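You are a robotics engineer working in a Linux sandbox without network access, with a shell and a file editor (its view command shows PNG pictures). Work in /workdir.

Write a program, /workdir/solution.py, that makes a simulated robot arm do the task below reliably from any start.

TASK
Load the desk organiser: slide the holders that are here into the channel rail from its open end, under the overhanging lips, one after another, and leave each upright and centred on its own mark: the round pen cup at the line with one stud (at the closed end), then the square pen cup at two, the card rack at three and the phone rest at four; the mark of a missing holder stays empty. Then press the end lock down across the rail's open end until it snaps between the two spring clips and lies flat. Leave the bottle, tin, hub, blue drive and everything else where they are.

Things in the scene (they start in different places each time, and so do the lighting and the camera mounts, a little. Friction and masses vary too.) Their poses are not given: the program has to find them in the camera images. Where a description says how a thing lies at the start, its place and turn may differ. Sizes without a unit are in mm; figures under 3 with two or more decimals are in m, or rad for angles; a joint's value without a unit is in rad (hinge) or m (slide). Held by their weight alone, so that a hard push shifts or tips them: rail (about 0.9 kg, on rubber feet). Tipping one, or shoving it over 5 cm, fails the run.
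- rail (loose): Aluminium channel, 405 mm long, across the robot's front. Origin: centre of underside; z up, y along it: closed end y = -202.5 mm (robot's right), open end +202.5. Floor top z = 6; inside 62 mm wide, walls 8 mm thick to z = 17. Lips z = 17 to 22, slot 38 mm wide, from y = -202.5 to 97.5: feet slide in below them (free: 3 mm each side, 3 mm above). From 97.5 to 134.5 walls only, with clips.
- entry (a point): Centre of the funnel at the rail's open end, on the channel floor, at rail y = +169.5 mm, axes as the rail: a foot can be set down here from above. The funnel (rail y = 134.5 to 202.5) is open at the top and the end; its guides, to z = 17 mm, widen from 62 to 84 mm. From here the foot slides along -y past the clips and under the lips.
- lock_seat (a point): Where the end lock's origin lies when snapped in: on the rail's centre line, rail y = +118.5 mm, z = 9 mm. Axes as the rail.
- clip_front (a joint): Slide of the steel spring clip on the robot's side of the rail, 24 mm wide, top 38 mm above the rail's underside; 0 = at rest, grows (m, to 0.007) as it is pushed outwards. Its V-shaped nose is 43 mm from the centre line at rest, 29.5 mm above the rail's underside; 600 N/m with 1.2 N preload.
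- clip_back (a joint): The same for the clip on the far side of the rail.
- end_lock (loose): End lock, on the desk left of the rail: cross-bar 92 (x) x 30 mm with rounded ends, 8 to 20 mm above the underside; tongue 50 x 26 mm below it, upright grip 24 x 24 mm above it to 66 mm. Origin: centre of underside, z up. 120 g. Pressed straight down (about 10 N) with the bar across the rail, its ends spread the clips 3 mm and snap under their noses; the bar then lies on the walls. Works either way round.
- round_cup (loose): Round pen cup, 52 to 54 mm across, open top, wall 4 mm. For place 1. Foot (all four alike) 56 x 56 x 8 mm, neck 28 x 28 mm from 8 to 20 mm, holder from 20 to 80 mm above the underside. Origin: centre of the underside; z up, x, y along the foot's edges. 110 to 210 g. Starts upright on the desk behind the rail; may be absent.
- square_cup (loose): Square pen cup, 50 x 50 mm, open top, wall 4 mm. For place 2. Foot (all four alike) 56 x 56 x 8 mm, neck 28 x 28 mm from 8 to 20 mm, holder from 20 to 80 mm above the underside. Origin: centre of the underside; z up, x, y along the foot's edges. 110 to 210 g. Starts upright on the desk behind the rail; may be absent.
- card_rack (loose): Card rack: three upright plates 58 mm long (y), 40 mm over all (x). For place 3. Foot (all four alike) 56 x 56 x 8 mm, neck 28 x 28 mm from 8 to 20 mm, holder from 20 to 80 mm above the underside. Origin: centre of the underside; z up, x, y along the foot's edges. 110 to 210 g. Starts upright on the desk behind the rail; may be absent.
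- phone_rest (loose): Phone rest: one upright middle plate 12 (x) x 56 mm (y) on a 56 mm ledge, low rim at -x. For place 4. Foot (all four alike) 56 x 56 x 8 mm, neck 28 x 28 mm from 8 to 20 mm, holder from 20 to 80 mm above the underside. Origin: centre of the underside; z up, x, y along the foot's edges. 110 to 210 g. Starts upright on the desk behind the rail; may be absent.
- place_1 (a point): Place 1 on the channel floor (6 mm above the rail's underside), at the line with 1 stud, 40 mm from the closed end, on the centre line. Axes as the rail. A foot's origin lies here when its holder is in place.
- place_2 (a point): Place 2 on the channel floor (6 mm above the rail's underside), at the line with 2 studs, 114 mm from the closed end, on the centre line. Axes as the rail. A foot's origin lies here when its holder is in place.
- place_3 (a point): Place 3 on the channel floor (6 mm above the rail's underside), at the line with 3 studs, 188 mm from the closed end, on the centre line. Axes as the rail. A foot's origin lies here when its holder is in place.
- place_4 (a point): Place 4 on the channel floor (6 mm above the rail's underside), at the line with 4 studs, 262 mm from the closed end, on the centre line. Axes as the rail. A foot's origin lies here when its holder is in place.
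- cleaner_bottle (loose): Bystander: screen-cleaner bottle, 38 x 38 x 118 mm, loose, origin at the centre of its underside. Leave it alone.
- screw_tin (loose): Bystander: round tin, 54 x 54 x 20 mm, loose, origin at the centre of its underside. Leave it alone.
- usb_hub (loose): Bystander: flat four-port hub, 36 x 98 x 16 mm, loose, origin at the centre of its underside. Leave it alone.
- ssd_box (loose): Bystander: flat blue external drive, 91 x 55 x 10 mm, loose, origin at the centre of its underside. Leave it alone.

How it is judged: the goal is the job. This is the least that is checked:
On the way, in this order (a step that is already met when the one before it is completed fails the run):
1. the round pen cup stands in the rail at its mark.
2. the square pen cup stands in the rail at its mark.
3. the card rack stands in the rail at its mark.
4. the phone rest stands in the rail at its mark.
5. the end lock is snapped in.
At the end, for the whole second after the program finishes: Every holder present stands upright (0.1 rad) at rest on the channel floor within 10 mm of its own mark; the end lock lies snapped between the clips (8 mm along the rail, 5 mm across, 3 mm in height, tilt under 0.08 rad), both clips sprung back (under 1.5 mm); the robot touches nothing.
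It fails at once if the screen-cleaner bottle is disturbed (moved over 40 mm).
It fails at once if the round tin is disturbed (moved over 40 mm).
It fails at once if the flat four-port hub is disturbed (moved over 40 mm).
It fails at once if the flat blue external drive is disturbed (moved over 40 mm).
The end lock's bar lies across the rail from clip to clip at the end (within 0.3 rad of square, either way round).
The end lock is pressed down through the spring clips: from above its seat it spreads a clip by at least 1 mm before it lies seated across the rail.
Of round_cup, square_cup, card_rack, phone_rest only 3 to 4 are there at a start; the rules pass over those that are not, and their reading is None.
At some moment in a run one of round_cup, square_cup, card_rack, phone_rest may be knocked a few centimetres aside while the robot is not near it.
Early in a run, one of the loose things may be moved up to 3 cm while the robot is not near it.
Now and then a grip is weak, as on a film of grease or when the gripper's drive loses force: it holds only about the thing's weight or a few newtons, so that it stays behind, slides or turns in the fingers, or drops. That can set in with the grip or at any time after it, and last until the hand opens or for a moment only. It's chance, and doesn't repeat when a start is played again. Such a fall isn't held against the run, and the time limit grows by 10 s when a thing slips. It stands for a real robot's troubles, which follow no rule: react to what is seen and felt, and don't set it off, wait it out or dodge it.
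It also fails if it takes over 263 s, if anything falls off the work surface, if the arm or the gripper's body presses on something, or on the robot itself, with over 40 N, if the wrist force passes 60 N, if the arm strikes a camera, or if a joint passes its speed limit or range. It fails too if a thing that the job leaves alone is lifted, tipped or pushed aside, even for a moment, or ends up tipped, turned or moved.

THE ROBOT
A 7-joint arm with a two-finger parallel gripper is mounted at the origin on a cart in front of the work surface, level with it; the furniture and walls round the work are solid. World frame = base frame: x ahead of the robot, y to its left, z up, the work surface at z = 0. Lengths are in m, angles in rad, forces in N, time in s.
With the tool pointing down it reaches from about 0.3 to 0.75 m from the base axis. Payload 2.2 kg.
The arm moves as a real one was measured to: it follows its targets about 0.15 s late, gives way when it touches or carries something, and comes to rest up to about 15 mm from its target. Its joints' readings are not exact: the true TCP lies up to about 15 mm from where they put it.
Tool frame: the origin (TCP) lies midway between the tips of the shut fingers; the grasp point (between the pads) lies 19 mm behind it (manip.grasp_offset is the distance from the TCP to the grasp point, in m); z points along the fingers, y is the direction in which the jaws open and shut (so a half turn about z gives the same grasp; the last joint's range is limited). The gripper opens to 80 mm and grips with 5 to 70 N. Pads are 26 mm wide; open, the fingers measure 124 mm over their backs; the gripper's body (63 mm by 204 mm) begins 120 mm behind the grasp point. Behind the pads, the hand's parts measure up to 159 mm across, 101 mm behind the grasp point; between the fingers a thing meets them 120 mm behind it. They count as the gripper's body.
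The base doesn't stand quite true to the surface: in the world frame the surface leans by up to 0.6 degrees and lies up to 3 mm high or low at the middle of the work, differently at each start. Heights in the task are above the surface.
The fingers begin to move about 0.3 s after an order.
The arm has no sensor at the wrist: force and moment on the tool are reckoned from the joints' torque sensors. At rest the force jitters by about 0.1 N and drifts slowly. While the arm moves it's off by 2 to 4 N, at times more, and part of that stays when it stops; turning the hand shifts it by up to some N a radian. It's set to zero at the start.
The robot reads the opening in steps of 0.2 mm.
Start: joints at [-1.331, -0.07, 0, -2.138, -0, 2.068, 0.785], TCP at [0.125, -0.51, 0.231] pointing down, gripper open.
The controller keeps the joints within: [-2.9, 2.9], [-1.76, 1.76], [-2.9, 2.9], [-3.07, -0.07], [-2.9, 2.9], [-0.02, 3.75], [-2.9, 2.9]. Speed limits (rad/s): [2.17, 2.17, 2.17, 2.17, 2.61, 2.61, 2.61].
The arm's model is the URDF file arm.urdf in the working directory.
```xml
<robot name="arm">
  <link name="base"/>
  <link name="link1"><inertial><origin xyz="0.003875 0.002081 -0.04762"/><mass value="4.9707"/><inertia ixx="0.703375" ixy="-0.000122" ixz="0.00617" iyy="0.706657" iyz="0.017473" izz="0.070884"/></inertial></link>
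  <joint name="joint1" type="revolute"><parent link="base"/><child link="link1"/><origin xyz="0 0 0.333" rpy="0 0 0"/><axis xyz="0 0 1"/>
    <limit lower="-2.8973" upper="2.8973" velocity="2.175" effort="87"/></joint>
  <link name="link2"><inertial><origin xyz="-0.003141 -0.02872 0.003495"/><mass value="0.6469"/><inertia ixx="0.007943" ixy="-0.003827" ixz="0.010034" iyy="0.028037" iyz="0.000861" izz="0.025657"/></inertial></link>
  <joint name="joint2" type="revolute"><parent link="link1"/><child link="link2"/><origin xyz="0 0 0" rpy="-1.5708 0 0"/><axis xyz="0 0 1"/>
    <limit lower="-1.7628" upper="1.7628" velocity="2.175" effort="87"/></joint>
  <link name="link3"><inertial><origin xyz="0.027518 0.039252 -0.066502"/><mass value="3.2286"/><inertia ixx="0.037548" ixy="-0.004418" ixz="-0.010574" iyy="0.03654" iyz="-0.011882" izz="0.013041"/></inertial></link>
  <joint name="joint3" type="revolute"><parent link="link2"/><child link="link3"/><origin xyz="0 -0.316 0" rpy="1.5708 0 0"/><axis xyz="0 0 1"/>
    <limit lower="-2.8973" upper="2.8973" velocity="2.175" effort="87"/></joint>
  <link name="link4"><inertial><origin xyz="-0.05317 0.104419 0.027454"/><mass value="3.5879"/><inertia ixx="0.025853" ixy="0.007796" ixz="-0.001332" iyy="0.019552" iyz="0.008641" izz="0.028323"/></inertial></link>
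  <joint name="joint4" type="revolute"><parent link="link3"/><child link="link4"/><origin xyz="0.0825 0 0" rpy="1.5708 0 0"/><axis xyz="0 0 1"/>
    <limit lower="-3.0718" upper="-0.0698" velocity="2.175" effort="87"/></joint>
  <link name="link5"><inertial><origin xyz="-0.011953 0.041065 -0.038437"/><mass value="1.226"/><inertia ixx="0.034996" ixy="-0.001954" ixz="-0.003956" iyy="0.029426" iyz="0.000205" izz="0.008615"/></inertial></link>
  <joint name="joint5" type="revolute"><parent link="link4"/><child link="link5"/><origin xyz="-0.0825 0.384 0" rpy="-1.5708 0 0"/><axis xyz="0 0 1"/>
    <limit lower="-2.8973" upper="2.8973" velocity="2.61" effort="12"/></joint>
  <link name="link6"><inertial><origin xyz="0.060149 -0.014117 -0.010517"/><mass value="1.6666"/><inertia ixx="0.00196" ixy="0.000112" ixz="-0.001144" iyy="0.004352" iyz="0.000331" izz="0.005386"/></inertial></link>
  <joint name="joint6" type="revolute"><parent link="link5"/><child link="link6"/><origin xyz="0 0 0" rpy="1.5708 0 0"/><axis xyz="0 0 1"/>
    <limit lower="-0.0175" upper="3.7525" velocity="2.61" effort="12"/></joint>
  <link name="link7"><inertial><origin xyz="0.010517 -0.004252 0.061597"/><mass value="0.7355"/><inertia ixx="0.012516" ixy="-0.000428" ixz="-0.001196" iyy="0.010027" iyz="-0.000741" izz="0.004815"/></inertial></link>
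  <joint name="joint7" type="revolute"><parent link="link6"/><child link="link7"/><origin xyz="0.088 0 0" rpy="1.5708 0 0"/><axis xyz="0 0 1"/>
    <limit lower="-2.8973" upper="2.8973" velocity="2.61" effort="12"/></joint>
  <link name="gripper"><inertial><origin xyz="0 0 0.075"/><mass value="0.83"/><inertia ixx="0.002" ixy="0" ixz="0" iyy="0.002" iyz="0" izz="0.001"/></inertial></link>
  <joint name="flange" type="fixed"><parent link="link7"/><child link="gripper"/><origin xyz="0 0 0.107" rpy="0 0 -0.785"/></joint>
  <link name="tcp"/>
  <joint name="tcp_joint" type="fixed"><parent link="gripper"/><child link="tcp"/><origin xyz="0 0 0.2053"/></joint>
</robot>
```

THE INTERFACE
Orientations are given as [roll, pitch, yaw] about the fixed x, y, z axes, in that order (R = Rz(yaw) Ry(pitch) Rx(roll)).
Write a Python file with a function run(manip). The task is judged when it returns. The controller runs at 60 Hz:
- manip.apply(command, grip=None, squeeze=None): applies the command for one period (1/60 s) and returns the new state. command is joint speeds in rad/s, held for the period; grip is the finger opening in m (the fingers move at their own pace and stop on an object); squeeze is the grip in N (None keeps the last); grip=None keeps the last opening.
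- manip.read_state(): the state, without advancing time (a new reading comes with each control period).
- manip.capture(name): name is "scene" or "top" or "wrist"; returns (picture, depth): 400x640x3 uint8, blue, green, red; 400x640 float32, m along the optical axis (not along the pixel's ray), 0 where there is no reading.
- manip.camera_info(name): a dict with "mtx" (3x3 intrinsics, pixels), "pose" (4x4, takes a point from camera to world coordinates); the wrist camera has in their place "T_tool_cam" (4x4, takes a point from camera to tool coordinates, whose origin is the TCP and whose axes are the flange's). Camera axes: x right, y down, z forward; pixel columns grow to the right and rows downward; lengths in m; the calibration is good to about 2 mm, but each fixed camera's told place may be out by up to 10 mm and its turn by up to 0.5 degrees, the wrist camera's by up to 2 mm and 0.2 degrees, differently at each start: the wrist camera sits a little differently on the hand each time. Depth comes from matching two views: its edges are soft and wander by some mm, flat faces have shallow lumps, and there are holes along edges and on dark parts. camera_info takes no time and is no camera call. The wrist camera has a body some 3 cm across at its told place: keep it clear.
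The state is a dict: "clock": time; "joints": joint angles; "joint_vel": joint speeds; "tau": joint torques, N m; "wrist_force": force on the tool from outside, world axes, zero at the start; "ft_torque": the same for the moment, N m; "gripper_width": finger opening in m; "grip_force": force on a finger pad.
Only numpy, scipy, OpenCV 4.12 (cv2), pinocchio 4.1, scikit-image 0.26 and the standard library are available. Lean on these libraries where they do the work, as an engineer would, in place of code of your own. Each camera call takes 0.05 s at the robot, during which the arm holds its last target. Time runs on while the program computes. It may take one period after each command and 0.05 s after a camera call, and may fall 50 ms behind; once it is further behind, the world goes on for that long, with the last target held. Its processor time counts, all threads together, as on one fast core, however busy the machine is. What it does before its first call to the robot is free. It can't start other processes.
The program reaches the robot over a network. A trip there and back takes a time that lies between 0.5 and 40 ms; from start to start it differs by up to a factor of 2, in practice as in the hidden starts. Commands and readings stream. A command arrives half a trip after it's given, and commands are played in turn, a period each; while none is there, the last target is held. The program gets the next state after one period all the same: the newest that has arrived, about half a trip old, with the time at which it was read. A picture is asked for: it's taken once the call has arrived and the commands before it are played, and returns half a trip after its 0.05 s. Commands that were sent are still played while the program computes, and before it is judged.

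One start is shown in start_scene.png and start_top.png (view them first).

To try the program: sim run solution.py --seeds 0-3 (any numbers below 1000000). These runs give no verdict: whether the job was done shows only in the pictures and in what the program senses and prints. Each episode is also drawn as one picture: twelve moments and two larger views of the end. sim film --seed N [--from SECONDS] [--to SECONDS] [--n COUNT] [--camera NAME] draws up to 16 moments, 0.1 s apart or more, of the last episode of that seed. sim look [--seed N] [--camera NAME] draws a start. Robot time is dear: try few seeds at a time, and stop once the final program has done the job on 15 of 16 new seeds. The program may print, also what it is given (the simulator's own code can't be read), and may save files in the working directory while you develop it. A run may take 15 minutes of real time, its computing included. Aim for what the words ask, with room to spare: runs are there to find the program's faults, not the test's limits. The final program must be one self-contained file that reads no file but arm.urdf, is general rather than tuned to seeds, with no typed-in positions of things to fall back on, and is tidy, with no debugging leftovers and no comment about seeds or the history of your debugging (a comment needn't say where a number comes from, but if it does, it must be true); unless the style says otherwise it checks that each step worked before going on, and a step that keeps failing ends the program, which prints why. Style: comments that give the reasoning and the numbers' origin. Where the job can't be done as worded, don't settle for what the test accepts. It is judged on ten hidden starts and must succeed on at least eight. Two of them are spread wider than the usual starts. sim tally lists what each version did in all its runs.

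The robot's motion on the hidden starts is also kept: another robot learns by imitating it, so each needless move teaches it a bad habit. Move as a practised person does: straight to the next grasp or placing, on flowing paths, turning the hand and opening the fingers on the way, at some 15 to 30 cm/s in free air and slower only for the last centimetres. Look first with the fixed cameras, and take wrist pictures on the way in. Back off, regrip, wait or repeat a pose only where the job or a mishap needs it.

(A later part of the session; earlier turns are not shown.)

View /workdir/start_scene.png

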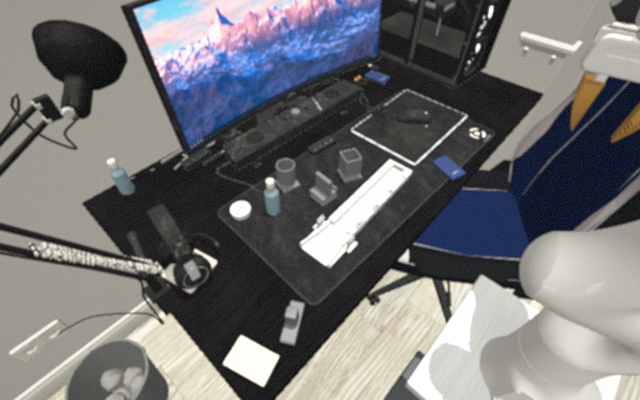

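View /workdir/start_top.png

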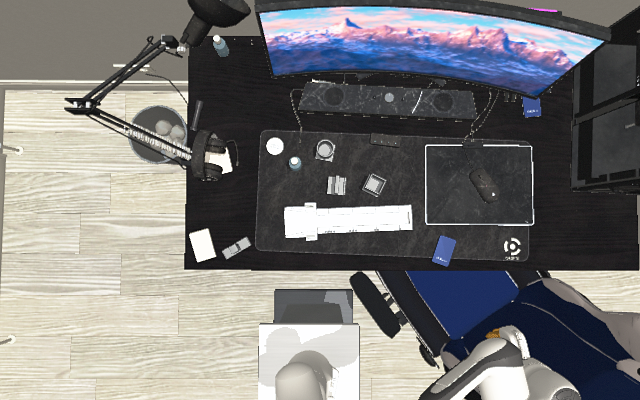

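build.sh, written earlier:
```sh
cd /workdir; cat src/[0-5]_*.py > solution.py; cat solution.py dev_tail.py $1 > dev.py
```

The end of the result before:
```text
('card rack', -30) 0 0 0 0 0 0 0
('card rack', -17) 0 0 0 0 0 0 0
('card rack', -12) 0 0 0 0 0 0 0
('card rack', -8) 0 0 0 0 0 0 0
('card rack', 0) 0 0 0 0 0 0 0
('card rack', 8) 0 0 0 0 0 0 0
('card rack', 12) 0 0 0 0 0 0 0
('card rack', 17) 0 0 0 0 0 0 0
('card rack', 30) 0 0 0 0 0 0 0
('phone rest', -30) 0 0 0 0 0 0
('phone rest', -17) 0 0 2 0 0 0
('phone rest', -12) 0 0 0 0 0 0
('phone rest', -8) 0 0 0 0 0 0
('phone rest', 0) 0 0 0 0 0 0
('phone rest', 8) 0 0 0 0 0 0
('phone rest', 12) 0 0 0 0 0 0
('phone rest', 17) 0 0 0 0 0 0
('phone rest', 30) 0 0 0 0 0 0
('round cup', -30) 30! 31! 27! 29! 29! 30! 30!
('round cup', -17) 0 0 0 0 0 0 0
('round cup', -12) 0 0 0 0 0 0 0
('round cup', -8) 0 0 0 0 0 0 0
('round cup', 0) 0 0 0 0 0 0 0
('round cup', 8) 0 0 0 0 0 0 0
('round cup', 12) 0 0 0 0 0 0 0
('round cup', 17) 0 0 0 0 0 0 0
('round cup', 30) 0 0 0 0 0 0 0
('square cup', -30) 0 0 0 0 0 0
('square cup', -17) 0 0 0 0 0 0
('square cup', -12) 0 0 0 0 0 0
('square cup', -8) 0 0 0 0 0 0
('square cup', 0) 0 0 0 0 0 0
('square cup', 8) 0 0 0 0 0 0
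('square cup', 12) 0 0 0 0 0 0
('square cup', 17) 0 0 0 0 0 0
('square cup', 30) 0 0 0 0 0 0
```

```bash
cd /workdir; rm data/r_*.pkl; sh build.sh; sim run dev.py --seeds 29-40 | grep -v "offs\|drawn\|printed" | cut -c1-300; for f in $(ls -t data/r_*.txt | head -12); do echo $f $(grep -c "WAY NOT" $f) $(grep -c "interim 1" $f) $(grep -c "track.*False" $f) $(grep -c "look#" $f) $(grep -o "rail \[[^]]*\]" $f | sed -n '1p;4p;$p'); done
```

```text
seed 29: ran (47.58 s, 0.97 s of it while the program computed)
  peaks (forces smoothed over 0.04 s; joint_speed as a share of its limit): {'wrist_N': 11.83, 'joint_speed': 0.62}
    done: the holders stand on their marks and the end lock is in
    final {'phon': array([   0.1,   -0.5,    6.2,    0.3,    0. , -179.9]), 'end ': array([ 0.1, -0. ,  9.2, -0.8,  0.1, -0.1]), 'card': array([ 0.3, -1.2,  6.2, -0.2, -0.2, -0.7]), 'squa': array([ 0.4, -0.1,  6.4,  0.4, -0.1, -0. ]), 'roun': array([ 0.3, -3.7,  6.4, -0.4, -0.2, 89.8])}
seed 30: ran (42.9 s, 0.92 s of it while the program computed)
  peaks (forces smoothed over 0.04 s; joint_speed as a share of its limit): {'wrist_N': 11.92, 'joint_speed': 0.61}
    done: the holders stand on their marks and the end lock is in
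    final {'phon': array([  0.7,  -1.9,   6.1,   0.3,   0.4, 179.4]), 'end ': array([   1.1,   -0.2,    9.1,    0.4,    0.1, -179.6]), 'card': array([-0.5, -0.9,  6.1,  0.1, -0.3,  0.9]), 'squa': array([-0.4, -0.2,  6. ,  0.2,  0.1, 89.6]), 'roun': array([-0.5, -0. ,  6.1,  0.4, -0.4, 91.5])}
seed 31: ran (34.66 s, 0.91 s of it while the program computed)
  peaks (forces smoothed over 0.04 s; joint_speed as a share of its limit): {'wrist_N': 11.03, 'joint_speed': 0.53}
    done: the holders stand on their marks and the end lock is in
    final {'phon': array([  1. ,  -1.9,   6. ,   0.1,   0. , 178.7]), 'end ': array([ 1.8,  0. ,  9.1, -0.5, -0.1, -0.3]), 'squa': array([-0.9, -0.6,  6. ,  0.1, -0.2, 90.1]), 'roun': array([ 0.2, -1. ,  6.2, -0. ,  0.1, 90.9])}
seed 32: ran (37.46 s, 0.99 s of it while the program computed)
  peaks (forces smoothed over 0.04 s; joint_speed as a share of its limit): {'wrist_N': 12.9, 'joint_speed': 0.6}
    20.9 s: the phone rest slid in the fingers as it was lifted
    done: the holders stand on their marks and the end lock is in
    final {'phon': array([ -3.3,   0.3,   6.2,   0.1,  -0.3, 178.8]), 'card': array([   0.1,   -0.7,    6.3,    0.1,    0.3, -179.6]), 'end ': array([ 0.7, -0.7,  9.3,  0. , -0.1,  0.3]), 'squa': array([   0.5,    0.3,    6.3,   -0.1,    0.3, -179.2])}
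seed 33: ran (42.53 s, 0.88 s of it while the program computed)
  peaks (forces smoothed over 0.04 s; joint_speed as a share of its limit): {'wrist_N': 12.0, 'joint_speed': 0.58}
    done: the holders stand on their marks and the end lock is in
    final {'end ': array([  0.7,   0.2,   9.2,   1.3,  -0.1, 179.7]), 'phon': array([-0.8, -0.5,  6.2, -0.1, -0.2, -0.5]), 'card': array([ 0. , -1. ,  6.2, -0.1, -0.1,  0. ]), 'squa': array([ 0.9, -0.7,  6.4,  0.1, -0.8, -0.2]), 'roun': array([ -0.2,  -0.6,   6.3,  -0.3,  -0.1, 179.7])}
seed 34: ran (62.06 s, 2.44 s of it while the program computed)
  peaks (forces smoothed over 0.04 s; joint_speed as a share of its limit): {'wrist_N': 18.78, 'joint_speed': 0.64}
    the round cup is not where it was left
    29.8 s: the round cup is not where it was
    35.8 s: the round cup is no longer seen in the hand
    41.9 s: the round cup caught in the channel
    50.8 s: the round cup caught in the channel
    54.4 s: the round cup caught in the channel
    57.0 s: the round cup caught in the channel
    59.3 s: the round cup caught in the channel
    stopped: the round cup is not in place after 8 tries
    final {'end ': array([-90.1, 216.2,  -3.3,   0.6,  -0. ,  68.1]), 'phon': array([-0.1, 71.5,  5.8,  0.2,  0.2,  0.4]), 'card': array([ 0.2, 37.5,  5.9,  0.1, -0.1,  0.1]), 'roun': array([ 0.9, 29.9,  5.7,  0.3,  0.1, -1.2])}
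seed 35: ran (45.39 s, 0.86 s of it while the program computed)
  peaks (forces smoothed over 0.04 s; joint_speed as a share of its limit): {'wrist_N': 10.73, 'joint_speed': 0.6}
    done: the holders stand on their marks and the end lock is in
    final {'phon': array([ -0.2,  -0.9,   6. ,   0.2,  -0.1, 179.6]), 'end ': array([  0.9,  -0.5,   9.1,  -0. ,   0. , 179.7]), 'card': array([ 2.1, -0.9,  6. , -0.6, -0.2, 89.3]), 'roun': array([ 1.3,  0.1,  5.8, -1. , -0.4, 89.4]), 'squa': array([ 0.2, -0. ,  5.8,  0. , -0.5,  0.3])}
seed 36: ran (34.45 s, 0.93 s of it while the program computed)
  peaks (forces smoothed over 0.04 s; joint_speed as a share of its limit): {'wrist_N': 10.53, 'joint_speed': 0.57}
    done: the holders stand on their marks and the end lock is in
    final {'phon': array([ 0.3, -0.6,  6.3,  0.2, -0.5, -0.4]), 'end ': array([  -0. ,   -0. ,    9.2,    1. ,   -0.2, -179.3]), 'squa': array([ 0.9, -0.4,  6.3,  0. , -0.5, -0.1]), 'roun': array([ 0.6, -0.5,  6.4, -0.1, -0.2, 90.8])}
seed 37: ran (35.04 s, 0.9 s of it while the program computed)
  peaks (forces smoothed over 0.04 s; joint_speed as a share of its limit): {'wrist_N': 12.63, 'joint_speed': 0.58}
    done: the holders stand on their marks and the end lock is in
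    final {'end ': array([-0.1,  0.3,  9.1, -0.1,  0. ,  0. ]), 'card': array([  -0.2,   -1.8,    6.1,    0.3,    0. , -179.6]), 'roun': array([ 0.5, -2. ,  6.2,  0. ,  0.1, 90.3]), 'squa': array([-0.5, -2.1,  6.3, -0.5,  0.4,  1. ])}
seed 38: ran (38.27 s, 0.96 s of it while the program computed)
  peaks (forces smoothed over 0.04 s; joint_speed as a share of its limit): {'wrist_N': 10.97, 'joint_speed': 0.61}
    done: the holders stand on their marks and the end lock is in
    final {'phon': array([ 0.4, -2. ,  6. , -0.5,  0.2,  0.6]), 'end ': array([ 1.2, -0.6,  9. , -1. ,  0.3,  0.9]), 'card': array([ 0.6, -0.8,  6. , -0.3, -0.3, -0. ]), 'squa': array([-0.6, -0.9,  5.9,  0. ,  0.1, -0.5])}
seed 39: ran (46.53 s, 1.1 s of it while the program computed)
  peaks (forces smoothed over 0.04 s; joint_speed as a share of its limit): {'wrist_N': 12.61, 'joint_speed': 0.59}
    5.3 s: the round cup slid in the fingers as it was lifted
    done: the holders stand on their marks and the end lock is in
    final {'phon': array([ 1.2, -2.1,  6.2, -0.4, -0.1,  0.5]), 'end ': array([-0.4, -1.5,  9.3, -0.2,  0.1,  0. ]), 'card': array([-0.6, -1.7,  6.2,  0.2,  0.2, -0.3]), 'roun': array([ 0.7, -1.5,  6.2, -0.6, -0. , 90.7]), 'squa': array([-0.3, -1.2,  6. , -0.1, -0. , 89.7])}
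seed 40: ran (44.62 s, 1.21 s of it while the program computed)
  peaks (forces smoothed over 0.04 s; joint_speed as a share of its limit): {'wrist_N': 10.66, 'joint_speed': 0.62}
    13.7 s: the card rack slid in the fingers as it was lifted
    the card rack is not where it was left
    done: the holders stand on their marks and the end lock is in
    final {'phon': array([-0.7, -1.3,  6.3, -0.5,  0.2,  0.3]), 'end ': array([   0.3,    0.5,    9.2,   -0.7,   -0.2, -179.6]), 'card': array([-0.4, -0.1,  6.3,  0.1, -0.2,  0.2]), 'roun': array([   0.2,    0. ,    6.5,    0.2,   -0.5, -179.2])}
12 run
data/r_497870537.txt 0 0 2 43 rail [491. -72. 3.1 -0.9 0.6 -4.6] rail [504.7 -72.6 8.3 -0.5 -0.1 -5.3] rail [497.7 -66.6 -0.7 -0.3 0.5 -4.9]
data/r_444850542.txt 0 0 2 45 rail [448.8 -72.3 5.4 -0.1 -0.3 -2.4] rail [453.8 -64.2 6.8 0.6 -0.6 -3.1] rail [449.6 -64.7 -1.7 0.4 -0.2 -2.9]
data/r_421810186.txt 0 0 0 33 rail [453.8 -52.7 -0.4 -1.2 0.4 -2.8] rail [465.5 -51.4 2.5 -0.7 -0.2 -3.5] rail [461.6 -47.7 -3.9 -0.5 0.2 -3.4]
data/r_421284592.txt 0 3 0 38 rail [ 489.2 -128. 6.7 -0.9 -0.5 -5.6] rail [ 493.9 -122.2 6.8 -0.3 -0.8 -6.2] rail [ 514.3 -130. 0.9 -0.5 -0.4 -6.1]
data/r_410735817.txt 0 0 7 60 rail [486.1 -92. 5. -0.7 -0.1 -4.3] rail [491. -85.7 6.9 0.2 -0.4 -5.5] rail [497.9 -84.2 -5.3 0.1 0.3 -12.5]
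data/r_378529546.txt 0 0 0 40 rail [429. -83.5 3. -0.4 0.5 0.9] rail [440.6 -78.4 4.1 0.3 -0. -0. ] rail [437.9 -78. -1.9 0.2 0.2 0.1]
data/r_372105828.txt 0 0 0 40 rail [ 433.9 -125. 4.2 -0.7 0.7 3.9] rail [ 441.6 -117.3 3.7 -0.1 0.2 3.4] rail [ 437.8 -115.7 -2.1 -0.1 0.6 3.4]
data/r_370562953.txt 0 0 0 32 rail [ 464.4 -130.9 6.5 -0.8 0.4 -0. ] rail [ 471.1 -125.4 8.4 -0. -0.1 -1.2] rail [ 465.6 -122.7 -0.2 -0.1 0.6 -1.2]
data/r_320576797.txt 0 0 0 45 rail [430.6 -69.8 6.2 -1. 0. -2.5] rail [438.2 -66.3 9.3 -0.5 -0.4 -3.6] rail [432.7 -64.7 -0. -0.6 0.1 -3.2]
data/r_318960192.txt 0 0 0 35 rail [ 466.1 -123.3 5.8 -0.5 -0. -1.7] rail [ 475.2 -121.5 10.1 -0.1 -0.6 -2.6] rail [ 469.4 -116.8 0.5 0. -0.1 -2.2]
data/r_313652127.txt 0 0 2 43 rail [443.7 -80.5 0.3 -0.8 -0.1 -4.6] rail [453.1 -77.4 0.5 -0.3 -0.5 -5.5] rail [452.1 -75.6 -3.6 -0.3 -0.3 -5.3]
data/r_287131270.txt 0 0 0 32 rail [448.2 -77.9 3.3 -0.5 -0.3 -5.7] rail [451.8 -69.1 3.1 0.4 -0.4 -6.5] rail [451.4 -69.4 -1. 0.2 -0.5 -6.5]
```

```bash
cd /workdir && cat data/r_410735817.txt | head -150; wc -l src/*.py; cat build.sh dev_tail.py
```

```bash
cd /workdir && cat src/0_head.py src/1_models.py src/2_vision.py
```

```bash
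cd /workdir && cat src/3_arm.py
```

```bash
cd /workdir && cat src/4_desk.py
```

```bash
cd /workdir && head -c 29000 src/5_job.py
```

```bash
cd /workdir && tail -c +29001 src/5_job.py
```

```text
0.66 START roun:456/0.71 squa:282/0.40 [ 491.7 -110.5    2.2    0.     0.    -4.6] {'end lock': array([-45.6, 357.2,  -1.6,  60.4]), 'phone rest': array([118.1, -78.2,  -1.6,  52.9]), 'card rack': array([150.8,  51.6,  -1.9,  88.9]), 'round cup': array([124.9, 216.2,  -0.5,  38.9])}
0.66   grasp round cup yaw 34 open 79 interim 0 lean 0.00 0ms
0.66   travel [(0.0, np.float64(3.27), [509.0, 604.0, 0.0]), (np.float64(1.31), np.float64(1.96), [0.0, 0.0, -99.0])] 4ms
2.86  look#2 rail [486.1 -92.    5.   -0.7  -0.1  -4.3] rail:786/0.98 40ms
3.20  look#3 rail [492.6 -87.1   6.4  -0.   -0.7  -5.2] rail:804/0.95 20ms
3.22   track round cup True [137.2 201.3  -0.    0.1  -0.   35.3] roun:690/0.93 16ms
3.23   grasp round cup yaw 30 open 79 interim 0 lean 0.01 4ms
3.70  look#4 rail [489.5 -84.2   4.8   0.2  -0.3  -5.7] rail:549/0.97 19ms
3.72   track round cup True [137.5 202.5  -0.5  -0.2  -0.2  38.7] roun:334/0.81 19ms
3.73   grasp round cup yaw 33 open 79 interim 0 lean 0.01 4ms
5.22 PICKED round cup w 51.0
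5.22   travel [(0.0, np.float64(0.49), [0.0, 0.0, 37.0]), (0.35, np.float64(1.08), [-139.0, -9.0, 0.0]), (np.float64(1.28), 0.3, [0.0, 0.0, -6.0])] 5ms
5.62  look#5 rail [491.  -85.7   6.9   0.2  -0.4  -5.5] part [136.8 204.   19.3   0.2  -0.4  36.4] hand [  -2.4   -1.2   43.9 -179.6    0.1    2.5] rail:233/1.00 roun:669/0.93 28ms
6.51  look#6 rail [490.8 -87.3   4.4   0.   -0.4  -5.5] part [ 13.5 182.4  38.4  -0.4  -0.2  83.6] hand [  -2.7   -1.    44.  -180.     0.2    3.7] rail:191/0.97 roun:671/0.93 26ms
7.31  look#7 rail [490.9 -87.8   2.7  -0.   -0.5  -5.5] part [ -0.7 179.2   6.8   0.4   0.1  88.8] hand [  -2.5   -0.9   44.  -179.6    0.1    4.8] rail:172/0.96 roun:676/0.93 24ms
8.04  look#8 rail [488.5 -87.   -1.4   0.   -0.1  -5.4] part [-0.1 88.9  7.  -0.1  0.  89.9] hand [  -2.     0.4   44.  -179.9    0.2    5. ] rail:449/0.99 roun:676/0.94 26ms
8.76  look#9 rail [486.  -86.3  -4.5   0.1   0.2  -5.4] part [ 0.3 -9.5  7.7 -0.1 -0.2 91.6] hand [  -1.3    1.2   44.  -179.9    0.5    3.6] rail:416/0.99 roun:655/0.93 27ms
9.47  look#10 rail [486.4 -86.5  -3.7   0.1   0.1  -5.5] part [   0.1 -110.7    7.    -0.2    0.2   90.3] hand [ -1.6   1.3  44.  179.9   0.3   3.2] rail:232/0.97 roun:634/0.95 27ms
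10.32  look#11 rail [486.1 -86.2  -4.1   0.1   0.1  -5.4] rail:215/0.98 15ms
10.32 RELEASED roun:670/0.95 {'round cup': array([  -0.4, -162.8,    5.9,    0.3,   -0.3,   89.7])}
10.32   grasp card rack yaw 174 open 66 interim 0 lean 0.00 2ms
10.32   travel [(0.0, np.float64(0.58), [0.0, 0.0, 53.0]), (0.4, np.float64(1.38), [171.0, 197.0, 0.0]), (np.float64(0.95), np.float64(0.83), [0.0, 0.0, 0.0])] 3ms
11.37  look#12 rail [486.4 -86.2  -4.1   0.1   0.2  -5.4] rail:309/0.99 19ms
11.38   track card rack True [161.7  42.9  -0.6   0.1   0.   89.2] card:732/0.86 16ms
11.40   grasp card rack yaw 174 open 66 interim 0 lean 0.00 4ms
11.86  look#13 rail [485.6 -85.4  -3.9   0.1   0.2  -5.2] rail:571/0.98 18ms
11.88   track card rack True [162.2  38.6  -0.6  -0.1   0.   88.3] card:270/0.94 15ms
11.89   grasp card rack yaw 173 open 66 interim 0 lean 0.00 4ms
13.22 PICKED card rack w 37.9
13.22   travel [(0.0, np.float64(0.62), [0.0, 0.0, 59.0]), (0.35, np.float64(1.79), [-148.0, 156.0, 0.0]), (np.float64(1.86), np.float64(0.41), [0.0, 0.0, -26.0])] 6ms
13.62  look#14 rail [485.6 -85.6  -4.2   0.1   0.2  -5.3] part [163.   39.4  20.   -0.2  -0.   88.8] hand [   0.3    0.9   44.3 -179.9    0.    89.6] rail:338/0.96 card:245/0.89 24ms
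15.22  look#15 rail [485.4 -84.3  -4.8   0.1   0.2  -5.3] part [  7.5 172.6  57.7  -0.1  -0.1   4. ] hand [   0.2    0.8   44.2 -179.9    0.    89.8] rail:205/0.98 card:250/0.92 26ms
15.98  look#16 rail [485.5 -84.4  -4.8   0.1   0.2  -5.3] part [ -0.5 178.5   6.9  -0.1   0.4   0.1] hand [   0.     0.5   44.2 -179.9   -0.3   89.8] rail:191/0.98 card:252/0.92 27ms
16.70  look#17 rail [485.4 -84.9  -4.9   0.1   0.2  -5.3] part [ 0.  93.3  6.7  0.2 -0.2  0.2] hand [   0.3    0.8   44.3 -179.7    0.    89.7] rail:438/0.99 card:258/0.93 32ms
17.18  look#18 rail [485.3 -85.1  -4.8   0.1   0.2  -5.3] part [ 0.4 25.7  6.3 -0.1 -0.2 -0.5] hand [   0.2    0.8   44.2 -179.9    0.1   90.1] rail:473/1.00 card:239/0.95 27ms
17.94  look#19 rail [485.2 -85.2  -4.7   0.1   0.2  -5.3] rail:381/0.99 19ms
17.94 RELEASED card:250/0.94 {'card rack': array([  0.2, -15.2,   5.9,   0.1,  -0.1,   0.1]), 'round cup': array([  -0.4, -162.8,    5.9,    0.3,   -0.3,   89.7])}
17.94   grasp phone rest yaw 138 open 38 interim 0 lean 0.00 0ms
17.94   travel [(0.0, np.float64(0.58), [0.0, 0.0, 52.0]), (0.4, np.float64(1.18), [112.0, -74.0, 0.0]), (np.float64(0.87), np.float64(0.71), [0.0, 0.0, 0.0])] 4ms
18.79  look#20 rail [485.3 -85.2  -4.7   0.1   0.2  -5.2] rail:379/0.99 22ms
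18.81   track phone rest False [118.1 -78.2  -1.6   0.    0.   52.9]  11ms
19.29  look#21 rail [485.6 -85.2  -4.6   0.1   0.2  -5.1] rail:247/0.93 17ms
19.31   track phone rest True [133.3 -93.   -0.7  -0.    0.2  50.7] phon:459/0.96 16ms
19.32   grasp phone rest yaw 136 open 38 interim 0 lean 0.01 0ms
19.83  look#22 rail [485.5 -85.   -4.5   0.1   0.2  -5.1] rail:199/0.97 14ms
19.85   track phone rest True [131.6 -92.1  -0.7  -0.1  -0.1  50.2] phon:435/0.91 16ms
19.87   grasp phone rest yaw 135 open 38 interim 0 lean 0.00 4ms
21.20 PICKED phone rest w 10.0
21.20   travel [(0.0, np.float64(0.62), [0.0, 0.0, 60.0]), (0.35, np.float64(1.53), [-107.0, 283.0, 0.0]), (np.float64(1.71), np.float64(0.41), [0.0, 0.0, -26.0])] 5ms
21.60  look#23 rail [485.5 -85.3  -4.7   0.1   0.2  -5.2] part [133.3 -91.7  20.1   0.2   0.1  50.3] hand [  -0.2    1.1   44.2 -179.6   -0.3   89.9] rail:191/0.96 phon:308/0.85 21ms
23.05  look#24 rail [485.2 -84.1  -5.4   0.1   0.3  -5.2] part [  0.6 174.9  57.6  -0.1  -0.2   0.6] hand [  -0.4    1.2   44.1 -179.7    0.    89.9] rail:125/0.96 phon:310/0.88 22ms
23.84  look#25 rail [485.2 -84.1  -5.4   0.1   0.3  -5.2] part [ -0.3 177.5   6.8  -0.1   0.2   0. ] hand [  -0.4    1.2   44.1 -179.8   -0.1   89.9] rail:76/0.96 phon:310/0.86 21ms
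24.50  look#26 rail [485.1 -84.2  -5.4   0.1   0.3  -5.2] part [-0.6 98.2  6.8 -0.1  0.3 -0. ] hand [  -0.5    0.9   44.1 -179.8   -0.3   90. ] rail:301/0.99 phon:330/0.93 24ms
25.27  look#27 rail [484.9 -84.3  -5.4   0.1   0.3  -5.2] rail:403/0.99 18ms
25.27 RELEASED phon:360/0.93 {'phone rest': array([-0.1, 59.1,  5.8,  0.2,  0.2,  0.4]), 'card rack': array([  0.2, -15.2,   5.9,   0.1,  -0.1,   0.1]), 'round cup': array([  -0.4, -162.8,    5.9,    0.3,   -0.3,   89.7])}
25.27   grasp end lock yaw 145 open 50 interim 0 lean 0.01 0ms
25.27   travel [(0.0, np.float64(0.57), [0.0, 0.0, 50.0]), (0.45, np.float64(1.52), [-18.0, 300.0, 0.0]), (np.float64(1.06), np.float64(0.91), [0.0, 0.0, -11.0])] 1ms
26.52  look#28 rail [484.6 -83.7  -5.7   0.1   0.4  -5.1] rail:361/0.99 20ms
26.53   track end lock True [-35.8 345.7  -3.1  -0.4   0.2  61.3] end :484/0.97 14ms
26.55   grasp end lock yaw 146 open 50 interim 0 lean 0.01 4ms
27.01  look#29 rail [484.6 -83.7  -5.7   0.1   0.4  -5.1] rail:115/0.85 rail:121/0.85 44ms
27.02   track end lock True [-34.2 343.8  -3.2   0.6  -0.   60.9] end :745/0.89 16ms
27.04   grasp end lock yaw 146 open 50 interim 0 lean 0.02 4ms
27.23   row ['round cup', 'card rack', 'phone rest'] {'ph': 5, 'ca': -70}  17ms
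27.23 PICKED end lock w 50.0
27.23   grasp round cup yaw 85 open 79 interim 0 lean 0.01 0ms
27.23   travel [(-1.44, np.float64(1.52), [-18.0, 300.0, 0.0]), (np.float64(-0.83), np.float64(0.91), [0.0, 0.0, -11.0]), (-0.61, np.float64(0.69), [8.0, -12.0, 0.0]), (-0.12, 0.35, [2.0, -2.0, 0.0]), (0.0, np.float64(0.36), [0.0, 0.0, 21.0]), (0.0, np.float64(2.44), [-16.0, -556.0, 0.0]), (np.float64(0.97), np.float64(1.46), [0.0, 0.0, 0.0])] 2ms
28.94  look#31 rail [484.4 -83.8  -5.9   0.1   0.4  -5.1] rail:406/0.98 24ms
28.96   track round cup False [  -0.4 -211.     5.9    0.3   -0.3   89.7] roun:120/0.46 4ms
29.43  look#32 rail [484.5 -83.7  -5.9   0.1   0.4  -5.1] rail:167/0.99 16ms
29.45   track round cup False [  -0.4 -211.     5.9    0.3   -0.3   89.7] roun:78/0.12 6ms
29.73  look#33 rail [484.8 -83.6  -5.6   0.1   0.3  -5.1] rail:151/0.99 15ms
29.75   track round cup False [  -0.4 -211.     5.9    0.3   -0.3   89.7] roun:78/0.11 6ms
29.82  look#34 rail [484.8 -83.6  -5.4   0.1   0.3  -5.1] rail:156/0.99 14ms
29.83   track round cup False [  -0.4 -211.     5.9    0.3   -0.3   89.7] roun:72/0.10 5ms
29.83 MISHAP in pick the round cup is not where it was
30.57  look#35 rail [484.7 -83.7  -5.4   0.1   0.3  -5.1] rail:166/0.98 19ms
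30.57   row ['card rack', 'phone rest'] {'ph': 32, 'ca': -22}  3ms
30.73   find round cup 0 [  -0.4 -211.     5.9    0.3   -0.3   89.7] roun:101/0.15 roun:262/0.76 roun:187/0.26 roun:155/0.22 roun:173/0.20 roun:132/0.22 147ms
30.80   row ['phone rest'] {'ph': 59, 'ca': -22}  12ms
30.98   find round cup 564 [   0.9 -163.4    3.3   -1.1   -0.6   48. ] roun:199/0.27 roun:564/0.90 roun:261/0.33 roun:401/0.86 roun:286/0.44 roun:343/0.82 143ms
30.98   travel [(0.0, 0.3, [1.0, 7.0, 0.0]), (0.0, 0.3, [0.0, 0.0, -10.0])] 4ms
31.43  look#37 rail [484.8 -83.6  -5.3   0.1   0.3  -5.1] rail:165/0.98 20ms
31.43   row [] {'ph': 59, 'ca': -22}  3ms
31.59   find round cup 292 [  -0.2 -164.3    6.    -0.1    0.1   47.8] roun:288/0.77 roun:292/0.84 roun:187/0.26 roun:195/0.27 roun:158/0.18 roun:158/0.18 141ms
31.59   grasp round cup yaw 43 open 79 interim 0 lean 0.01 0ms
31.59   travel [(0.0, np.float64(1.02), [4.0, 39.0, 0.0]), (np.float64(0.41), np.float64(0.61), [0.0, 0.0, -45.0])] 1ms
32.02  look#38 rail [484.8 -83.5  -5.3   0.1   0.3  -5.1] rail:173/0.97 24ms
32.03   track round cup True [  -0.4 -164.     5.9    0.     0.2   45.6] roun:300/0.78 8ms
32.05   grasp round cup yaw 41 open 79 interim 0 lean 0.01 4ms
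32.38  look#39 rail [484.9 -83.5  -5.3   0.1   0.3  -5. ] rail:213/0.97 23ms
32.40   track round cup True [  -0.7 -163.2    4.3    0.1   -0.2   46.3] roun:435/0.83 6ms
32.42   grasp round cup yaw 41 open 79 interim 0 lean 0.01 0ms
33.77 PICKED round cup w 51.0
33.77   travel [(0.0, np.float64(0.81), [0.0, 0.0, 102.0]), (0.35, np.float64(1.68), [31.0, 342.0, 0.0]), (np.float64(1.67), np.float64(0.69), [0.0, 0.0, -74.0])] 5ms
34.17  look#40 rail [484.9 -83.5  -5.3   0.1   0.3  -5. ] part [  -1.7 -164.1   20.8    0.    -0.3   49.1] hand [ -0.8   1.   42.6 179.8   0.3  -2.8] rail:192/0.96 roun:629/0.93 30ms
35.84 MISHAP in look the round cup is no longer seen in the hand
37.78  look#42 rail [484.9 -83.5  -5.3   0.1   0.3  -5. ] rail:5/0.02 roun:313/0.55 roun:372/0.79 roun:183/0.32 rail:91/0.33 33ms
37.78   track round cup True [  0.9 171.6   5.6   0.1  -0.3  95.8] roun:651/0.92 16ms
37.83   grasp round cup yaw 91 open 79 interim 0 lean 0.01 3ms
37.83   travel [(0.0, np.float64(0.62), [0.0, 0.0, 59.0]), (0.0, np.float64(0.48), [-1.0, -4.0, 0.0]), (np.float64(0.18), 0.3, [0.0, 0.0, 0.0])] 1ms
38.27  look#43 rail [484.9 -83.5  -5.3   0.1   0.3  -5. ] rail:97/0.28 38ms
38.28   track round cup True [  1.  171.2   7.8   0.4  -0.1  97.4] roun:611/0.91 15ms
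38.30   grasp round cup yaw 92 open 79 interim 0 lean 0.01 4ms
38.42  look#44 rail [484.9 -83.5  -5.3   0.1   0.3  -5. ] rail:72/0.17 40ms
38.43   track round cup True [  1.1 171.9   6.2  -0.1  -0.6 111.4] roun:530/0.88 15ms
38.45   grasp round cup yaw 106 open 79 interim 0 lean 0.01 3ms
40.15 PICKED round cup w 50.0
40.15   travel [(0.0, np.float64(0.44), [0.0, 0.0, 31.0]), (0.35, np.float64(0.72), [-0.0, 9.0, 0.0]), (np.float64(0.64), np.float64(0.43), [0.0, 0.0, -5.0])] 6ms
40.54  look#45 rail [484.9 -83.5  -5.3   0.1   0.3  -5. ] part [ -0.6 171.4  18.2   0.4  -0.1 114.2] hand [  -0.6    0.7   44.4 -179.8   -0.5   -2.8] rail:33/0.31 roun:598/0.91 30ms
40.94  look#46 rail [484.9 -83.5  -5.3   0.1   0.3  -5. ] part [ -1.2 170.   30.3   0.3   2.2 108.7] hand [ -3.3   1.3  44.4 179.8  -2.8  -5.8] rail:32/0.31 roun:574/0.92 27ms
41.77  look#47 rail [484.9 -83.5  -5.3   0.1   0.3  -5. ] part [ -1.3 174.7   7.9   0.7   0.5  90.4] hand [  -3.7    0.6   44.4 -179.4   -3.1   -5.9] rail:60/0.34 roun:584/0.93 46ms
42.75  look#48 rail [484.9 -83.5  -5.3   0.1   0.3  -5. ] rail:108/0.40 35ms
42.80   row ['card rack', 'phone rest'] {'ph': 98, 'ca': -61, 'ro': 150} roun:493/0.72 4ms
42.80   track round cup False [  2.2 149.6   7.5  -0.1  -0.2  89.6] roun:504/0.73 39ms
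43.80  look#49 rail [484.9 -83.5  -5.3   0.1   0.3  -5. ] rail:257/0.48 35ms
43.80   row ['card rack'] {'ph': 98, 'ca': -7, 'ro': 150}  3ms
43.98   find round cup 0 [  2.2 149.6   7.5  -0.1  -0.2  89.6] roun:408/0.63 roun:353/0.52 roun:205/0.29 roun:99/0.24 roun:99/0.23 roun:186/0.45 150ms
44.04   row [] {'ph': 98, 'ca': -7, 'ro': 150}  4ms
44.12   find round cup 0 [  2.2 149.6   7.5  -0.1  -0.2  89.6] roun:0/0.00 52ms
44.17   row [] {'ph': 98, 'ca': -7, 'ro': 150}  0ms
44.26   find round cup 0 [  2.2 149.6   7.5  -0.1  -0.2  89.6] roun:0/0.00 47ms
44.26   travel [(0.0, np.float64(0.72), [0.0, 0.0, 80.0]), (0.0, np.float64(0.8), [-99.0, -13.0, 0.0]), (np.float64(0.32), np.float64(0.48), [0.0, 0.0, 0.0])] 1ms
45.21  look#52 rail [484.9 -83.5  -5.3   0.1   0.3  -5. ] rail:138/0.24 37ms
45.21   row [] {'ph': 98, 'ca': -7, 'ro': 150}  3ms
45.41   find round cup 456 [  1.3 151.7   6.2   0.5   0.4  36.5] roun:454/0.57 roun:456/0.79 roun:139/0.22 roun:168/0.33 roun:161/0.22 roun:145/0.28 163ms
45.41   grasp round cup yaw 121 open 79 interim 0 lean 0.02 4ms
45.41   travel [(0.0, np.float64(0.98), [99.0, 15.0, 0.0]), (np.float64(0.05), np.float64(0.93), [0.0, 0.0, -133.0])] 1ms
45.84  look#53 rail [484.9 -83.5  -5.3   0.1   0.3  -5. ] rail:75/0.09 37ms
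45.86   track round cup False [  1.3 151.7   6.2   0.5   0.4  36.5] roun:426/0.77 8ms
46.15  look#54 rail [484.9 -83.5  -5.3   0.1   0.3  -5. ] rail:110/0.19 36ms
46.17   track round cup True [  1.8 153.2   5.6   0.5  -0.3  35.7] roun:467/0.84 6ms
46.18   grasp round cup yaw 121 open 79 interim 0 lean 0.01 4ms
47.55 PICKED round cup w 50.3
47.55   travel [(0.0, np.float64(0.8), [0.0, 0.0, 100.0]), (0.65, np.float64(0.95), [1.0, 27.0, 0.0]), (np.float64(1.1), np.float64(0.69), [0.0, 0.0, -74.0])] 5ms
47.95  look#55 rail [484.9 -83.5  -5.3   0.1   0.3  -5. ] part [ -0.3 153.3  20.4   0.    0.3  32.1] hand [  0.1   0.5  43.5 179.4  -0.3  93.7] rail:57/0.53 roun:593/0.91 50ms
49.07  look#56 rail [484.9 -83.5  -5.3   0.1   0.3  -5. ] part [ -0.9 163.6  78.8 -13.5  -1.   -0.6] hand [-14.9  -0.1  42.3 165.9   0.9  96.5] rail:1/0.10 roun:413/0.93 21ms
50.24  look#57 rail [484.9 -83.5  -5.3   0.1   0.3  -5. ] part [  3.3 180.5   8.2   0.7  -0.9  -0.7] hand [-14.5   0.8  42.5 166.5   1.5  96.9] rail:75/0.59 roun:406/0.94 47ms
51.73  look#58 rail [484.9 -83.5  -5.3   0.1   0.3  -5. ] rail:230/0.57 35ms
51.73   track round cup True [ 0.3 77.4  6.2  1.2 -0.2  1.4] roun:444/0.93 9ms
51.73   grasp round cup yaw 86 open 79 interim 0 lean 0.02 0ms
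51.77   travel [(0.0, np.float64(0.62), [0.0, 0.0, 61.0]), (0.0, np.float64(0.79), [1.0, -5.0, 0.0]), (np.float64(0.32), np.float64(0.48), [0.0, 0.0, 0.0])] 1ms
52.21  look#59 rail [484.9 -83.5  -5.3   0.1   0.3  -5. ] rail:329/0.68 41ms
52.23   track round cup True [ 0.4 76.8  8.3  0.8 -0.  -1.7] roun:420/0.92 10ms
52.24   grasp round cup yaw 83 open 79 interim 0 lean 0.02 4ms
52.38  look#60 rail [484.9 -83.5  -5.3   0.1   0.3  -5. ] rail:224/0.41 43ms
52.39   row ['card rack', 'phone rest'] {'ph': 131, 'ca': 23, 'ro': 77} roun:444/0.86 4ms
52.39   track round cup True [-0.3 75.5  6.3 -0.4  0.1 -2.7] roun:423/0.86 25ms
52.41   grasp round cup yaw 82 open 79 interim 0 lean 0.01 3ms
53.77 PICKED round cup w 50.6
   71 src/0_head.py
   99 src/1_models.py
  240 src/2_vision.py
  283 src/3_arm.py
  324 src/4_desk.py
  600 src/5_job.py
 1617 total
cd /workdir; cat src/[0-5]_*.py > solution.py; cat solution.py dev_tail.py $1 > dev.py

# ======================= dev recorder
import pickle, time, traceback, os
np.set_printoptions(precision=1,suppress=True,linewidth=200)
def show(T): return np.r_[T[:3,3]*1e3,np.degrees(pin.rpy.matrixToRpy(T[:3,:3]))]
REC=dict(log=[],pics=[],ev=[]);G={}
def ev(*a):
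    s='%.2f '%G['m'].read_state()['clock']+' '.join(str(x) for x in a);REC['ev'].append(s)
class Rec:
    def __init__(s,m): s.m=m;s.grasp_offset=m.grasp_offset
    def read_state(s): return s.m.read_state()
    def camera_info(s,n): return s.m.camera_info(n)
    def capture(s,n):
        r=s.m.capture(n);REC['pics'].append(dict(n=n,im=r[0],d=r[1],s=s.m.read_state(),i=s.m.camera_info(n)));return r
    def apply(s,c,grip=None,squeeze=None):
        st=s.m.apply(c,grip=grip,squeeze=squeeze);j=G.get('job')
        if j: REC['log'].append((st,c,j.arm.lag,j.arm.force.copy(),inv(j.desk.rail)@j.arm.tool,j.arm.load,j.arm.tool))
        return st
def spy(cls,name,fn):
    o=getattr(cls,name)
    def w(self,*a,**k):
        t=time.process_time()
        try: r=o(self,*a,**k)
        except Mishap as e: ev('MISHAP in',name,e);raise
        fn(self,r,a,(time.process_time()-t)*1e3);return r
    setattr(cls,name,w)
_sup=View.support;SUP=[]
def sup(s,shape,T,*a):
    r=_sup(s,shape,T,*a);SUP.append('%s:%d/%.2f'%([k for k,v in SHAPES.items() if v is shape][0][:4],*r));return r
View.support=sup
def sups(): r=' '.join(SUP);SUP.clear();return r
def onlook(d,r,a,ms):
    REC['pics'][-1].update(cam=r.camera,rail=d.rail,parts=dict(d.parts),held=d.held,tool=r.camera@inv(d.eye.mount))
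    ev(' look#%d'%(len(REC['pics'])-1),'rail',show(d.rail),*(('part',show(d.parts[d.held]),'hand',show(d.in_hand)) if d.held else ()),sups(),'%.0fms'%ms)
spy(Desk,'look',onlook)
spy(Desk,'track',lambda d,r,a,ms:ev('  track',a[0],r,show(d.parts[a[0]]),sups(),'%.0fms'%ms))
spy(Desk,'find',lambda d,r,a,ms:ev('  find',a[0],r,show(d.parts[a[0]]),sups(),'%.0fms'%ms))
spy(Job,'choose_grasp',lambda j,r,a,ms:ev('  grasp',a[0],'yaw %.0f open %.0f interim %d lean %.2f'%(np.degrees(to_coords(j.desk.at(a[0])@r.local)[3]),r.opening*1e3,r.interim,np.pi-lean(j.desk.at(a[0])@r.local)),'%.0fms'%ms))
spy(Job,'travel',lambda j,r,a,ms:ev('  travel',[(round(s[0]-j.arm.t,2),round(s[1],2),(s[2][:3]*1e3).round().tolist()) for s in j.arm.strokes],'%.0fms'%ms))
spy(Job,'pick',lambda j,r,a,ms:ev('PICKED',a[0],'w %.1f'%(j.arm.width*1e3)))
spy(Job,'release',lambda j,r,a,ms:ev('RELEASED',sups(),{k:show(v) for k,v in j.desk.parts.items() if abs(v[0,3])<.02 and v[1,3]<.2}))
_init=Job.__init__
def init(s,m):
    _init(s,m);G['job']=s;ev('START',sups(),show(s.desk.rail),{k:show(v)[[0,1,2,5]] for k,v in s.desk.parts.items()})
Job.__init__=init
_run=run
def run(manip):
    G['m']=manip
    try: _run(Rec(manip))
    except Exception: traceback.print_exc()
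    j=G.get('job');tag='%d'%(time.time_ns()//1000%10**9)
    if j:
        print('final',{k[:4]:(show(v)-[0,MARK.get(k,SEAT[1])*1e3,0,0,0,0]) for k,v in j.desk.parts.items()});print('offs',j.arm.offsets*1e3,'tag',tag)
    for p in REC['pics']: p['im']=cv2.imencode('.jpg',p['im'])[1];p['d']=cv2.imencode('.png',np.clip(p['d']*1e4,0,65535).astype('u2'))[1]
    open('data/r_%s.txt'%tag,'w').write('\n'.join(REC['ev'])+'\n');pickle.dump(REC,open('data/r_%s.pkl'%tag,'wb'))
spy(Desk,'sight_row',lambda d,r,a,ms:ev('  row',r,{k[:2]:round(v[1,3]*1e3) for k,v in d.parts.items() if in_channel(v)},sups(),'%.0fms'%ms))
spy(Job,'way_is_clear',lambda j,r,a,ms:r or ev('  WAY NOT CLEAR'))
```

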